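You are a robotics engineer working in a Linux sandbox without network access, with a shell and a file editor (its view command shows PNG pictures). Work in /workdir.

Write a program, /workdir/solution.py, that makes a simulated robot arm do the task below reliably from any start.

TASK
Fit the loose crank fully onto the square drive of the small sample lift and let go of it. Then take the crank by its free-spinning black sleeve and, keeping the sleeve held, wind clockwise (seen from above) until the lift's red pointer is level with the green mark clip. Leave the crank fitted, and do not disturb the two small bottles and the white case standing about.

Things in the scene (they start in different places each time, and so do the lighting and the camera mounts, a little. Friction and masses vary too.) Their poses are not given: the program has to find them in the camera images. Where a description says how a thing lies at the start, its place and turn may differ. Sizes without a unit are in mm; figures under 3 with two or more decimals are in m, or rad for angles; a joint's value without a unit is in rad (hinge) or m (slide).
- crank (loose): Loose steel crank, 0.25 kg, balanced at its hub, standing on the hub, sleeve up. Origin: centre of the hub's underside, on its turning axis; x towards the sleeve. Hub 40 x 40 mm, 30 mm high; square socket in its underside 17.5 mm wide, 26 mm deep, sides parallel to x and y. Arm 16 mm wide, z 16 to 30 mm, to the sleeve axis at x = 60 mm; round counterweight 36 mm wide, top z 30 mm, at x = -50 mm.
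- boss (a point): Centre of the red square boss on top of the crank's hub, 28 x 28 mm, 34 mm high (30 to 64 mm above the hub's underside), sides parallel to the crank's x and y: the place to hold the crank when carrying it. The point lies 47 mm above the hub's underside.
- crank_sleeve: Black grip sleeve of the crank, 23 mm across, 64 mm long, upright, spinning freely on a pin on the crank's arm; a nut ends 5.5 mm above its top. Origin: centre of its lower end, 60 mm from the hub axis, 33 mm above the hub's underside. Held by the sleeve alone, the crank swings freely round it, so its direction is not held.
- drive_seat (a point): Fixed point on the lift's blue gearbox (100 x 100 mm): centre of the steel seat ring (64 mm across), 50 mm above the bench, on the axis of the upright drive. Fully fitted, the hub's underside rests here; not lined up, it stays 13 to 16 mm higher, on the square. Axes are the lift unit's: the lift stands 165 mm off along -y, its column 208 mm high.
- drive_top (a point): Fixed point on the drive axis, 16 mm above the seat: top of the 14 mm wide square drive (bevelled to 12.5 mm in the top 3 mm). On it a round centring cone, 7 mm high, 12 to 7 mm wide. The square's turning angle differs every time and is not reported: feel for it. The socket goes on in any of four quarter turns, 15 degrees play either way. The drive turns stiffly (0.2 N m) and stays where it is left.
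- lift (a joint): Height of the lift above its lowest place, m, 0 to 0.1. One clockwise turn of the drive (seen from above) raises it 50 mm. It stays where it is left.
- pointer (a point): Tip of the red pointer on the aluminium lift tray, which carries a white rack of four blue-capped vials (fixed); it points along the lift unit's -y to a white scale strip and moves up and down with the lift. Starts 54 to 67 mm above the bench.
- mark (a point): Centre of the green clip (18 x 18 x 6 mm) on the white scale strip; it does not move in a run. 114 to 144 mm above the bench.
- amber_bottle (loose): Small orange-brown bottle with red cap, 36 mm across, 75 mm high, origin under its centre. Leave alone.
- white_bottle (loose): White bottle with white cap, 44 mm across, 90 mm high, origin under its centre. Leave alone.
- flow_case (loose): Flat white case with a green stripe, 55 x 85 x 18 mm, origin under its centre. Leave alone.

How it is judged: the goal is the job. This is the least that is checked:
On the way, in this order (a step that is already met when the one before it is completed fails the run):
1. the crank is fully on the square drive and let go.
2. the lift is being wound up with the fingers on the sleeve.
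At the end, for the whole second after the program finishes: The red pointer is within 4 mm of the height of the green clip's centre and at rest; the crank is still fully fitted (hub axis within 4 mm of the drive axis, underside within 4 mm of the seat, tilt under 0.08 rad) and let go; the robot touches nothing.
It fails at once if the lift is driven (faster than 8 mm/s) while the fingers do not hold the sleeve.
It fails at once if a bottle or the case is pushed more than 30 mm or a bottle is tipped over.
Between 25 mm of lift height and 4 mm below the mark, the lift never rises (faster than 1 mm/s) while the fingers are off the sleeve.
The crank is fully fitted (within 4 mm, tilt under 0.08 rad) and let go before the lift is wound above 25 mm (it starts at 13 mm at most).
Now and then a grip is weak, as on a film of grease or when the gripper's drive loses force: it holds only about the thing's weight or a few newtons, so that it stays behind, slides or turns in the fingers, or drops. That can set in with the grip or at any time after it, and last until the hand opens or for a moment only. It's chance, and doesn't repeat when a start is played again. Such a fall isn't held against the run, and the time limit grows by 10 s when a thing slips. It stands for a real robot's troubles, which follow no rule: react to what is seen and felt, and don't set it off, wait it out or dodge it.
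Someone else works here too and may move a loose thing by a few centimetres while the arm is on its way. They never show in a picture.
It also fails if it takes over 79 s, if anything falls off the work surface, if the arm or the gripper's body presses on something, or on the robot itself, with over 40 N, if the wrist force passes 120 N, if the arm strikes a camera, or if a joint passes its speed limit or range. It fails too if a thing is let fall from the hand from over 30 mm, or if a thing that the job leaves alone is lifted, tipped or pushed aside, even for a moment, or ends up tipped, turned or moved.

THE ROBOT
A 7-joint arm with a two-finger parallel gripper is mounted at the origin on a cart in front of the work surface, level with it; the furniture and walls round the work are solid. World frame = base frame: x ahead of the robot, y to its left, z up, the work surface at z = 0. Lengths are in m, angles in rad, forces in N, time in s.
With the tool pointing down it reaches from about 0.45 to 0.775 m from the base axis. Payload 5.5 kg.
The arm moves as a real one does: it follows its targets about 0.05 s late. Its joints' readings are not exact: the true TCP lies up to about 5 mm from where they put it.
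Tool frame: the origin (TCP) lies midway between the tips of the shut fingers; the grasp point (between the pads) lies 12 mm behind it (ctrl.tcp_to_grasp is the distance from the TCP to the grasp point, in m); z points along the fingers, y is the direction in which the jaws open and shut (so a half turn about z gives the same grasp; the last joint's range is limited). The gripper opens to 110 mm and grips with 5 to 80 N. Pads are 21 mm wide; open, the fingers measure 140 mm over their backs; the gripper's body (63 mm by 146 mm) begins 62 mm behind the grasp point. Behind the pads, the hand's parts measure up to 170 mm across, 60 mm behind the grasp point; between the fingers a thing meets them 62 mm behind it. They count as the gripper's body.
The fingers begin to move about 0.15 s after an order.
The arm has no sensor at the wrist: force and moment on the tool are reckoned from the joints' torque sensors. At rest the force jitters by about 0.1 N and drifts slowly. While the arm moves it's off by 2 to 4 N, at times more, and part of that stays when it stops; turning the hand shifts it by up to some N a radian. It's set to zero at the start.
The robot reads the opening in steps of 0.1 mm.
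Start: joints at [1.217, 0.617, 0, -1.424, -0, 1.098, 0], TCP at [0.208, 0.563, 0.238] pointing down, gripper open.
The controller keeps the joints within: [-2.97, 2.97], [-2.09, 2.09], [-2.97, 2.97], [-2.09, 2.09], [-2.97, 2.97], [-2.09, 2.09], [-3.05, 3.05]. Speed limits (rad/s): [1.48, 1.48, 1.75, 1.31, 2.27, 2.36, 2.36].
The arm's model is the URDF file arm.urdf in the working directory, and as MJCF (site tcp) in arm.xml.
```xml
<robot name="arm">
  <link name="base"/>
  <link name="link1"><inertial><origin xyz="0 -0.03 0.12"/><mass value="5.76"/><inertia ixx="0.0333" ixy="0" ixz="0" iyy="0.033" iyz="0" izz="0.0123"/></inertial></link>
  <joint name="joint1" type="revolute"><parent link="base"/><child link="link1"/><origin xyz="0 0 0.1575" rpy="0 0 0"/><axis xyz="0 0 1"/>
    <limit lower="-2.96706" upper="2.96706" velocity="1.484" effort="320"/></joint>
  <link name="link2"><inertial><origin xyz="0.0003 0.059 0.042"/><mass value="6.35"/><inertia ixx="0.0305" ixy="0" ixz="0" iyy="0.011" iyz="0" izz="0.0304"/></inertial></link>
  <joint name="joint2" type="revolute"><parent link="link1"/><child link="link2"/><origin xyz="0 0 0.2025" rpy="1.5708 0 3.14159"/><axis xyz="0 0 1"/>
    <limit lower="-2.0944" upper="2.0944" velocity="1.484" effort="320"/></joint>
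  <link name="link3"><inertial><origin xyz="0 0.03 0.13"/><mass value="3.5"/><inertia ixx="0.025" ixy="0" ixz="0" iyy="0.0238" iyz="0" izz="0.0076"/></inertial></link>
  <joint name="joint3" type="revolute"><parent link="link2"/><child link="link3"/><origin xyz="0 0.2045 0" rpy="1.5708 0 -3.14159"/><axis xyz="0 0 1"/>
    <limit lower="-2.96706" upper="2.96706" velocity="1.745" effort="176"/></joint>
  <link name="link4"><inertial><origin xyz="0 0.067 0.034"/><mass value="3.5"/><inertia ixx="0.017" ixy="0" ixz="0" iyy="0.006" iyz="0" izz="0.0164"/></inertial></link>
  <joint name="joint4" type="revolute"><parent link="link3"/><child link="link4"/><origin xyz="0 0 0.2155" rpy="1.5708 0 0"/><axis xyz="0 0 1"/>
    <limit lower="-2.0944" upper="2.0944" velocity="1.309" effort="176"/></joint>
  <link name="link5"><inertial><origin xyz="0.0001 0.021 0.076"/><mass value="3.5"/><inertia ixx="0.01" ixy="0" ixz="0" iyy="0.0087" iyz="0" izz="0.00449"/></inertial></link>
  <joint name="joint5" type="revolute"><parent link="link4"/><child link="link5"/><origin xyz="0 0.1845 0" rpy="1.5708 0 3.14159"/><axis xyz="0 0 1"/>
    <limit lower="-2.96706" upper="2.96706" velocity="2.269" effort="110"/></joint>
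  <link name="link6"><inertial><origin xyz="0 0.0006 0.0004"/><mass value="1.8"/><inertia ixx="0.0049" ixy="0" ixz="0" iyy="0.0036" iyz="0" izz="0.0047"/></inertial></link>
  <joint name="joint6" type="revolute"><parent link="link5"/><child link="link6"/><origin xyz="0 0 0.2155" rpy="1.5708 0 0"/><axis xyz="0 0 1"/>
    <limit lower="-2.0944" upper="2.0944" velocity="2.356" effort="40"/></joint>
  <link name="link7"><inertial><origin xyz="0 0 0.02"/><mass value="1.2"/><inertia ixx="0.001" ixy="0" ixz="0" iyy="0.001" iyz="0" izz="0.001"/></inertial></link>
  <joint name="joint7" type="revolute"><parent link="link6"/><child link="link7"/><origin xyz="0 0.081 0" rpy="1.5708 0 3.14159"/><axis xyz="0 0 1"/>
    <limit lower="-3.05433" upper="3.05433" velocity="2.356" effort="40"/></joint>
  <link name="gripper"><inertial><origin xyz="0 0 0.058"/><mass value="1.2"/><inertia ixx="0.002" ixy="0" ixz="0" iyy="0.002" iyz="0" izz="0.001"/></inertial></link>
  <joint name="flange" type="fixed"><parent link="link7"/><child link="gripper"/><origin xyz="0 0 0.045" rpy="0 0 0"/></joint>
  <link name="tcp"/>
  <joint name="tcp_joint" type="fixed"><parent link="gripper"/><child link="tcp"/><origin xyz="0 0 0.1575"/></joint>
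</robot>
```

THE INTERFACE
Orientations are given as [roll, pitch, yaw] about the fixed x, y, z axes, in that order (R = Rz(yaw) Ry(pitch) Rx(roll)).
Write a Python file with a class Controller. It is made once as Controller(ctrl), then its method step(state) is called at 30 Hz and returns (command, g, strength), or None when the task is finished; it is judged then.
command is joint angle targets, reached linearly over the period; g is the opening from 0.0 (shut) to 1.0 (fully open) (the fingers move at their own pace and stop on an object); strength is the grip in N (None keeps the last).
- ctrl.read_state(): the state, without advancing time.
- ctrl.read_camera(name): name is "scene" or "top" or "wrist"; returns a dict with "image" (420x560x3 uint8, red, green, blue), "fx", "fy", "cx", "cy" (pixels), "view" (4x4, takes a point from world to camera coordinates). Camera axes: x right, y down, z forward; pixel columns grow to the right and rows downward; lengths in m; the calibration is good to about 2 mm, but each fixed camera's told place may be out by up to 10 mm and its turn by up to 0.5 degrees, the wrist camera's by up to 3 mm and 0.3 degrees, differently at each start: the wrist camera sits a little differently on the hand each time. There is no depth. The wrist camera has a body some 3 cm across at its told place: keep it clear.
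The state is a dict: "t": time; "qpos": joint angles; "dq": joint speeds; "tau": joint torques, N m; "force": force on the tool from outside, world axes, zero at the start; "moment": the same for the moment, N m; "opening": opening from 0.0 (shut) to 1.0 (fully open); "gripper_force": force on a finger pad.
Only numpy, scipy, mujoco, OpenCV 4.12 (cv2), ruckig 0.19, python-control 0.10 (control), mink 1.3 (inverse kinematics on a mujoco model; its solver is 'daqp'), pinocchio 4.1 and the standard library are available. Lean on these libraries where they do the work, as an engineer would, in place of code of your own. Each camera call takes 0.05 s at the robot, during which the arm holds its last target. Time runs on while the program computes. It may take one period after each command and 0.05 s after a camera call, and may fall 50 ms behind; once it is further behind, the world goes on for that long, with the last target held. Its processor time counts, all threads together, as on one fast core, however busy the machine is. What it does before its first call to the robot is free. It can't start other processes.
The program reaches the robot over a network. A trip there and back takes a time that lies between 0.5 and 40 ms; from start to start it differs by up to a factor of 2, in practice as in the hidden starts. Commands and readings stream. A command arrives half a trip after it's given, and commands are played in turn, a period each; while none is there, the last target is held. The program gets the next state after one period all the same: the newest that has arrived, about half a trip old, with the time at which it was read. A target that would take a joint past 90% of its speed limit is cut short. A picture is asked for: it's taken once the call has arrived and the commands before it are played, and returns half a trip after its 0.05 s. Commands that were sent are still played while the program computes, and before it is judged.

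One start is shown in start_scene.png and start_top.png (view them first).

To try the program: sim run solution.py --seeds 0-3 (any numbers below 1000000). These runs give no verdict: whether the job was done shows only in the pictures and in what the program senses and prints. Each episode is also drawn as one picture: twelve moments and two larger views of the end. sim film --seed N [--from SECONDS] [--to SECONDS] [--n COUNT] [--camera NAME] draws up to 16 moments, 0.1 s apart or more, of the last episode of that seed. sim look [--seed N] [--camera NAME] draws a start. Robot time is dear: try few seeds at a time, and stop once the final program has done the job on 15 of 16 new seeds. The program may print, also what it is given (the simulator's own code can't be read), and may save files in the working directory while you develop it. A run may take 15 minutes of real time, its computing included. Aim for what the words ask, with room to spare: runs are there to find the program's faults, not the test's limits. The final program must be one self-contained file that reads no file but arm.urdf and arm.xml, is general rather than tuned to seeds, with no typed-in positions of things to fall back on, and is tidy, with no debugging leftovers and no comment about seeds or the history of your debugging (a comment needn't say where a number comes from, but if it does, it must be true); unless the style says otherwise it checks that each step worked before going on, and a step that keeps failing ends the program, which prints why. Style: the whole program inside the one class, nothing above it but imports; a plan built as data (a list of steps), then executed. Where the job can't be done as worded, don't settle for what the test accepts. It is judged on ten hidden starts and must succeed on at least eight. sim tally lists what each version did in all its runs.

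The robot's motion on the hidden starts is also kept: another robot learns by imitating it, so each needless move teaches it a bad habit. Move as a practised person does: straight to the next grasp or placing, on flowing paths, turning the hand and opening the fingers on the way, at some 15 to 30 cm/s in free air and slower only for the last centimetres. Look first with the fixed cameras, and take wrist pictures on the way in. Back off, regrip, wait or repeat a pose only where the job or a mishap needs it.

```bash
cd /workdir; ls -la; cat arm.xml; sim --help; nproc
```

View /workdir/start_scene.png

View /workdir/start_top.png

```text
total 632
drwxr-xr-x  3 agent agent   4096 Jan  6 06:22 .
drwxr-xr-x 23 root  root    4096 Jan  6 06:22 ..
-rw-r--r--  1 agent agent   3287 Jan  1  1970 arm.urdf
-rw-r--r--  1 agent agent   2241 Jan  1  1970 arm.xml
drwxr-xr-x  2 agent agent   4096 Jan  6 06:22 pics
-rw-r--r--  1 agent agent 343736 Jan  1  1970 start_scene.png
-rw-r--r--  1 agent agent 281003 Jan  1  1970 start_top.png
<mujoco model="arm">
  <compiler angle="radian" eulerseq="XYZ"/>
  <worldbody>
    <body name="link1" pos="0 0 0.1575" euler="0 0 0">
      <joint name="joint1" axis="0 0 1" range="-2.96706 2.96706" armature="6.61"/>
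      <inertial pos="0 -0.03 0.12" mass="5.76" fullinertia="0.0333 0.033 0.0123 0 0 0"/>
      <body name="link2" pos="0 0 0.2025" euler="1.5708 0 3.14159">
        <joint name="joint2" axis="0 0 1" range="-2.0944 2.0944" armature="6.61"/>
        <inertial pos="0.0003 0.059 0.042" mass="6.35" fullinertia="0.0305 0.011 0.0304 0 0 0"/>
        <body name="link3" pos="0 0.2045 0" euler="1.5708 0 -3.14159">
          <joint name="joint3" axis="0 0 1" range="-2.96706 2.96706" armature="3.13"/>
          <inertial pos="0 0.03 0.13" mass="3.5" fullinertia="0.025 0.0238 0.0076 0 0 0"/>
          <body name="link4" pos="0 0 0.2155" euler="1.5708 0 0">
            <joint name="joint4" axis="0 0 1" range="-2.0944 2.0944" armature="3.13"/>
            <inertial pos="0 0.067 0.034" mass="3.5" fullinertia="0.017 0.006 0.0164 0 0 0"/>
            <body name="link5" pos="0 0.1845 0" euler="1.5708 0 3.14159">
              <joint name="joint5" axis="0 0 1" range="-2.96706 2.96706" armature="1.76"/>
              <inertial pos="0.0001 0.021 0.076" mass="3.5" fullinertia="0.01 0.0087 0.00449 0 0 0"/>
              <body name="link6" pos="0 0 0.2155" euler="1.5708 0 0">
                <joint name="joint6" axis="0 0 1" range="-2.0944 2.0944" armature="0.514"/>
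                <inertial pos="0 0.0006 0.0004" mass="1.8" fullinertia="0.0049 0.0036 0.0047 0 0 0"/>
                <body name="link7" pos="0 0.081 0" euler="1.5708 0 3.14159">
                  <joint name="joint7" axis="0 0 1" range="-3.05433 3.05433" armature="0.504"/>
                  <inertial pos="0 0 0.02" mass="1.2" fullinertia="0.001 0.001 0.001 0 0 0"/>
                  <body name="gripper" pos="0 0 0.045" euler="0 0 0">
                    <inertial pos="0 0 0.058" mass="1.2" diaginertia="0.002 0.002 0.001"/>
                    <site name="tcp" pos="0 0 0.1575"/>
                  </body>
                </body>
              </body>
            </body>
          </body>
        </body>
      </body>
    </body>
  </worldbody>
</mujoco>usage: sim [-h] {run,look,film,tally} ...

positional arguments:
  {run,look,film,tally}

options:
  -h, --help            show this help message and exit
4
```

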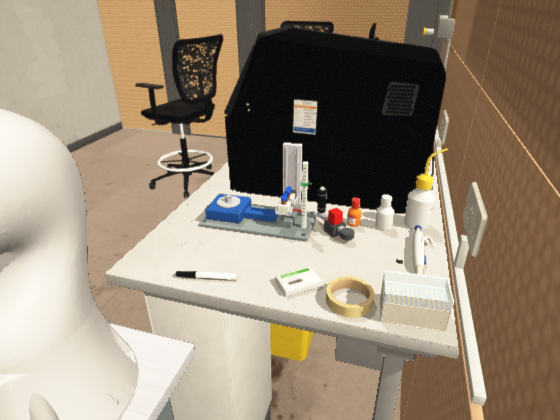

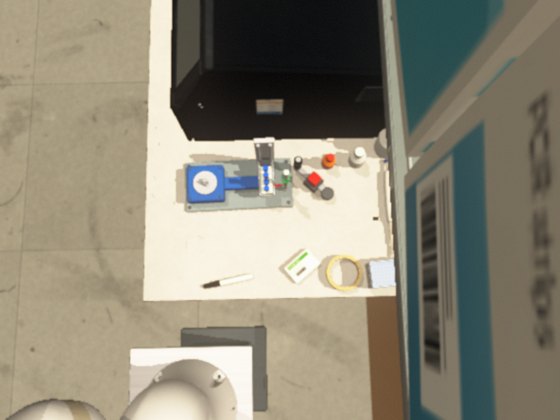

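```bash
cd /workdir; sim run -h; sim look -h; sim film -h; sim tally; for s in 1 2 3; do sim look --seed $s; done; ls pics
```

```text
usage: sim run [-h] [--seeds SEEDS] [--film] program

positional arguments:
  program

options:
  -h, --help     show this help message and exit
  --seeds SEEDS
  --film
usage: sim look [-h] [--seed SEED] [--camera CAMERA]

options:
  -h, --help       show this help message and exit
  --seed SEED
  --camera CAMERA
usage: sim film [-h] [--seed SEED] [--from START] [--to STOP] [--n N]
                [--camera CAMERA]

options:
  -h, --help       show this help message and exit
  --seed SEED
  --from START
  --to STOP
  --n N
  --camera CAMERA
no runs yet
picture: /workdir/pics/look_1.png
picture: /workdir/pics/look_2.png
picture: /workdir/pics/look_3.png
look_1.png
look_2.png
look_3.png
```

View /workdir/pics/look_1.png

```bash
cd /workdir; mkdir -p d; cat > grab.py <<'E'
import numpy as np, pickle, time
class Controller:
    def __init__(s, ctrl):
        s.c=ctrl
        st=ctrl.read_state()
        d={n:ctrl.read_camera(n) for n in ("scene","top","wrist")}
        d['st']=st
        k=int(time.time()*1000)%100000000
        pickle.dump(d,open(f'd/g{k}.pkl','wb'))
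        np.set_printoptions(precision=4,suppress=True)
        print(k, st, ctrl.tcp_to_grasp, [a for a in dir(ctrl) if a[0]!='_'])
        for n in ("scene","top","wrist"):
            c=d[n];print(n,c['fx'],c['fy'],c['cx'],c['cy']);print(np.linalg.inv(c['view']))
    def step(s,st): return None
E
sim run grab.py --seeds 0-7 | head -120; ls d
```

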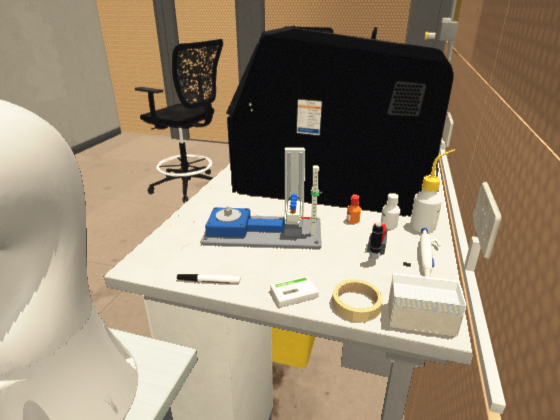

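```text
seed 0: ran (1.49 s)
  peaks (forces smoothed over 0.04 s; joint_speed as a share of its limit): {'wrist_N': 0.03, 'joint_speed': 0.0}
  printed:
    16582346 {'t': 0.0, 'qpos': array([ 1.217 ,  0.6173,  0.    , -1.4244,  0.    ,  1.0983,  0.    ]), 'dq': array([-0.0031, -0.0014, -0.002 , -0.0001,  0.0009,  0.0048,  0.0004]), 'tau': array([ -0.0088, -60.3878,  -0.4802,  24.7128,  -0.6326,  -0.0045,
             0.0082]), 'force': array([0., 0., 0.]), 'moment': array([-0.004 , -0.0026, -0.0061]), 'gripper_force': 0.0, 'opening': 0.9999095022624435} 0.0125 ['IKError', 'read_camera', 'read_state', 'tcp_to_grasp']
    scene 389.75895309518336 389.75895309518336 280.49024164896946 204.3831665130933
    [[ 0.2633 -0.4546  0.8509 -0.284 ]
     [-0.9642 -0.0949  0.2476 -0.4576]
     [-0.0318 -0.8856 -0.4633  0.5215]
     [ 0.      0.      0.      1.    ]]
    top 516.1169765167258 516.1169765167258 274.1132785285217 210.13343588933444
    [[-0.0003 -0.9814  0.1917  0.255 ]
     [-1.     -0.0001 -0.0021 -0.1982]
     [ 0.0021 -0.1917 -0.9814  1.3994]
     [ 0.      0.      0.      1.    ]]
    wrist 343.8033572043782 343.8033572043782 281.46894332344766 214.37608962574276
    [[ 0.9378 -0.3302 -0.1072  0.2332]
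     [-0.3472 -0.8932 -0.2859  0.6383]
     [-0.0013  0.3053 -0.9522  0.3751]
     [ 0.      0.      0.      1.    ]]
seed 1: ran (1.47 s)
  peaks (forces smoothed over 0.04 s; joint_speed as a share of its limit): {'wrist_N': 0.03, 'joint_speed': 0.0}
  printed:
    16580843 {'t': 0.0, 'qpos': array([ 1.217 ,  0.6173,  0.    , -1.4244,  0.    ,  1.0983, -0.    ]), 'dq': array([-0.0027, -0.0004,  0.0033,  0.0023,  0.0012,  0.0027,  0.0012]), 'tau': array([ -0.0076, -60.379 ,  -0.4759,  24.7234,  -0.6247,  -0.0011,
             0.008 ]), 'force': array([0., 0., 0.]), 'moment': array([ 0.006 , -0.0137,  0.0041]), 'gripper_force': 0.0, 'opening': 0.9999095022624435} 0.0125 ['IKError', 'read_camera', 'read_state', 'tcp_to_grasp']
    scene 389.75895309518336 389.75895309518336 280.49024164896946 204.3831665130933
    [[ 0.2836 -0.4403  0.8519 -0.2661]
     [-0.9589 -0.1245  0.2548 -0.4381]
     [-0.0061 -0.8892 -0.4576  0.5204]
     [ 0.      0.      0.      1.    ]]
    top 516.1169765167258 516.1169765167258 274.1132785285217 210.13343588933444
    [[-0.0189 -0.9856  0.168   0.2498]
     [-0.9998  0.0185 -0.004  -0.2074]
     [ 0.0009 -0.168  -0.9858  1.3917]
     [ 0.      0.      0.      1.    ]]
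    wrist 343.8033572043782 343.8033572043782 281.46894332344766 214.37608962574276
    [[ 0.9378 -0.3302 -0.1072  0.2332]
     [-0.3472 -0.8932 -0.2859  0.6383]
     [-0.0013  0.3053 -0.9522  0.3751]
     [ 0.      0.      0.      1.    ]]
seed 2: ran (1.49 s)
  peaks (forces smoothed over 0.04 s; joint_speed as a share of its limit): {'wrist_N': 0.03, 'joint_speed': 0.0}
  printed:
    16581550 {'t': 0.0, 'qpos': array([ 1.217 ,  0.6173,  0.    , -1.4244, -0.    ,  1.0983,  0.    ]), 'dq': array([ 0.0014,  0.0007,  0.0019, -0.0021,  0.0009,  0.0013,  0.0004]), 'tau': array([ -0.009 , -60.3871,  -0.4892,  24.7127,  -0.6301,  -0.0039,
            -0.0014]), 'force': array([0., 0., 0.]), 'moment': array([ 0.0015,  0.0079, -0.0043]), 'gripper_force': 0.0, 'opening': 0.9999095022624435} 0.0125 ['IKError', 'read_camera', 'read_state', 'tcp_to_grasp']
    scene 389.75895309518336 389.75895309518336 280.49024164896946 204.3831665130933
    [[ 0.2791 -0.4488  0.8489 -0.29  ]
     [-0.9603 -0.129   0.2475 -0.4547]
     [-0.0015 -0.8843 -0.467   0.5262]
     [ 0.      0.      0.      1.    ]]
    top 516.1169765167258 516.1169765167258 274.1132785285217 210.13343588933444
    [[-0.0296 -0.9815  0.189   0.2396]
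     [-0.9995  0.0308  0.0036 -0.2168]
     [-0.0094 -0.1888 -0.982   1.4251]
     [ 0.      0.      0.      1.    ]]
    wrist 343.8033572043782 343.8033572043782 281.46894332344766 214.37608962574276
    [[ 0.9378 -0.3302 -0.1072  0.2332]
     [-0.3472 -0.8932 -0.2859  0.6383]
     [-0.0013  0.3053 -0.9522  0.3751]
     [ 0.      0.      0.      1.    ]]
seed 3: ran (1.48 s)
  peaks (forces smoothed over 0.04 s; joint_speed as a share of its limit): {'wrist_N': 0.03, 'joint_speed': 0.0}
  printed:
    16581228 {'t': 0.0, 'qpos': array([ 1.217 ,  0.6173, -0.    , -1.4244,  0.    ,  1.0983,  0.    ]), 'dq': array([-0.    ,  0.0013, -0.0003, -0.0015, -0.0004, -0.0011, -0.    ]), 'tau': array([  0.    , -60.3833,  -0.4845,  24.7046,  -0.6304,   0.0013,
             0.0099]), 'force': array([0., 0., 0.]), 'moment': array([-0.004 , -0.0055, -0.0085]), 'gripper_force': 0.0, 'opening': 0.9999095022624435} 0.0125 ['IKError', 'read_camera', 'read_state', 'tcp_to_grasp']
    scene 389.75895309518336 389.75895309518336 280.49024164896946 204.3831665130933
    [[ 0.3134 -0.4295  0.8469 -0.2791]
     [-0.9493 -0.1654  0.2674 -0.4421]
     [ 0.0253 -0.8878 -0.4596  0.5307]
     [ 0.      0.      0.      1.    ]]
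    top 516.1169765167258 516.1169765167258 274.1132785285217 210.13343588933444
    [[-0.0122 -0.9845  0.1748  0.2544]
     [-0.9999  0.0125  0.0006 -0.217 ]
     [-0.0027 -0.1748 -0.9846  1.4192]
     [ 0.      0.      0.      1.    ]]
    wrist 343.8033572043782 343.8033572043782 281.46894332344766 214.37608962574276
    [[ 0.9378 -0.3302 -0.1072  0.2332]
     [-0.3472 -0.8932 -0.2859  0.6383]
     [-0.0013  0.3053 -0.9522  0.3751]
     [ 0.      0.      0.      1.    ]]
seed 4: ran (1.49 s)
  peaks (forces smoothed over 0.04 s; joint_speed as a share of its limit): {'wrist_N': 0.03, 'joint_speed': 0.0}
  printed:
    16586486 {'t': 0.0, 'qpos': array([ 1.217 ,  0.6173,  0.    , -1.4244,  0.    ,  1.0983, -0.    ]), 'dq': array([-0.0011, -0.0015, -0.001 ,  0.0005,  0.0006,  0.0001, -0.    ]), 'tau': array([ -0.0058, -60.3943,  -0.4878,  24.7143,  -0.6344,   0.0078,
            -0.0036]), 'force': array([0., 0., 0.]), 'moment': array([ 0.0158, -0.0113,  0.0169]), 'gripper_force': 0.0, 'opening': 0.9999095022624435} 0.0125 ['IKError', 'read_camera', 'read_state', 'tcp_to_grasp']
    scene 389.75895309518336 389.75895309518336 280.49024164896946 204.3831665130933
    [[ 0.2706 -0.4685  0.841  -0.273 ]
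     [-0.9627 -0.1359  0.2341 -0.4326]
     [ 0.0046 -0.8729 -0.4878  0.5456]
     [ 0.      0.      0.      1.    ]]
    top 516.1169765167258 516.1169765167258 274.1132785285217 210.13343588933444
    [[-0.0351 -0.9805  0.1935  0.2528]
     [-0.9994  0.034  -0.0091 -0.2097]
     [ 0.0023 -0.1937 -0.9811  1.3866]
     [ 0.      0.      0.      1.    ]]
    wrist 343.8033572043782 343.8033572043782 281.46894332344766 214.37608962574276
    [[ 0.9378 -0.3302 -0.1072  0.2332]
     [-0.3472 -0.8932 -0.2859  0.6383]
     [-0.0013  0.3053 -0.9522  0.3751]
     [ 0.      0.      0.      1.    ]]
seed 5: ran (1.48 s)
  peaks (forces smoothed over 0.04 s; joint_speed as a share of its limit): {'wrist_N': 0.03, 'joint_speed': 0.0}
  printed:
    16587049 {'t': 0.0, 'qpos': array([ 1.217 ,  0.6173,  0.    , -1.4244,  0.    ,  1.0983, -0.    ]), 'dq': array([-0.0017, -0.0027,  0.0011, -0.0002,  0.0008, -0.0029, -0.0016]), 'tau': array([ -0.0021, -60.3964,  -0.4797,  24.7005,  -0.636 ,  -0.0061,
             0.0118]), 'force': array([0., 0., 0.]), 'moment': array([-0.0013,  0.0036,  0.0057]), 'gripper_force': 0.0, 'opening': 0.9999095022624435} 0.0125 ['IKError', 'read_camera', 'read_state', 'tcp_to_grasp']
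    scene 389.75895309518336 389.75895309518336 280.49024164896946 204.3831665130933
    [[ 0.2695 -0.4206  0.8663 -0.2752]
     [-0.9629 -0.108   0.2472 -0.4275]
     [-0.0104 -0.9008 -0.4341  0.5212]
     [ 0.      0.      0.      1.    ]]
    top 516.1169765167258 516.1169765167258 274.1132785285217 210.13343588933444
    [[-0.0406 -0.979   0.1997  0.2285]
     [-0.9992  0.0405 -0.0048 -0.2103]
     [-0.0033 -0.1997 -0.9799  1.4178]
     [ 0.      0.      0.      1.    ]]
    wrist 343.8033572043782 343.8033572043782 281.46894332344766 214.37608962574276
    [[ 0.9378 -0.3302 -0.1072  0.2332]
     [-0.3472 -0.8932 -0.2859  0.6383]
     [-0.0013  0.3053 -0.9522  0.3751]
     [ 0.      0.      0.      1.    ]]
g16580843.pkl
g16581228.pkl
g16581550.pkl
g16582346.pkl
g16586486.pkl
g16587049.pkl
g16587088.pkl
```

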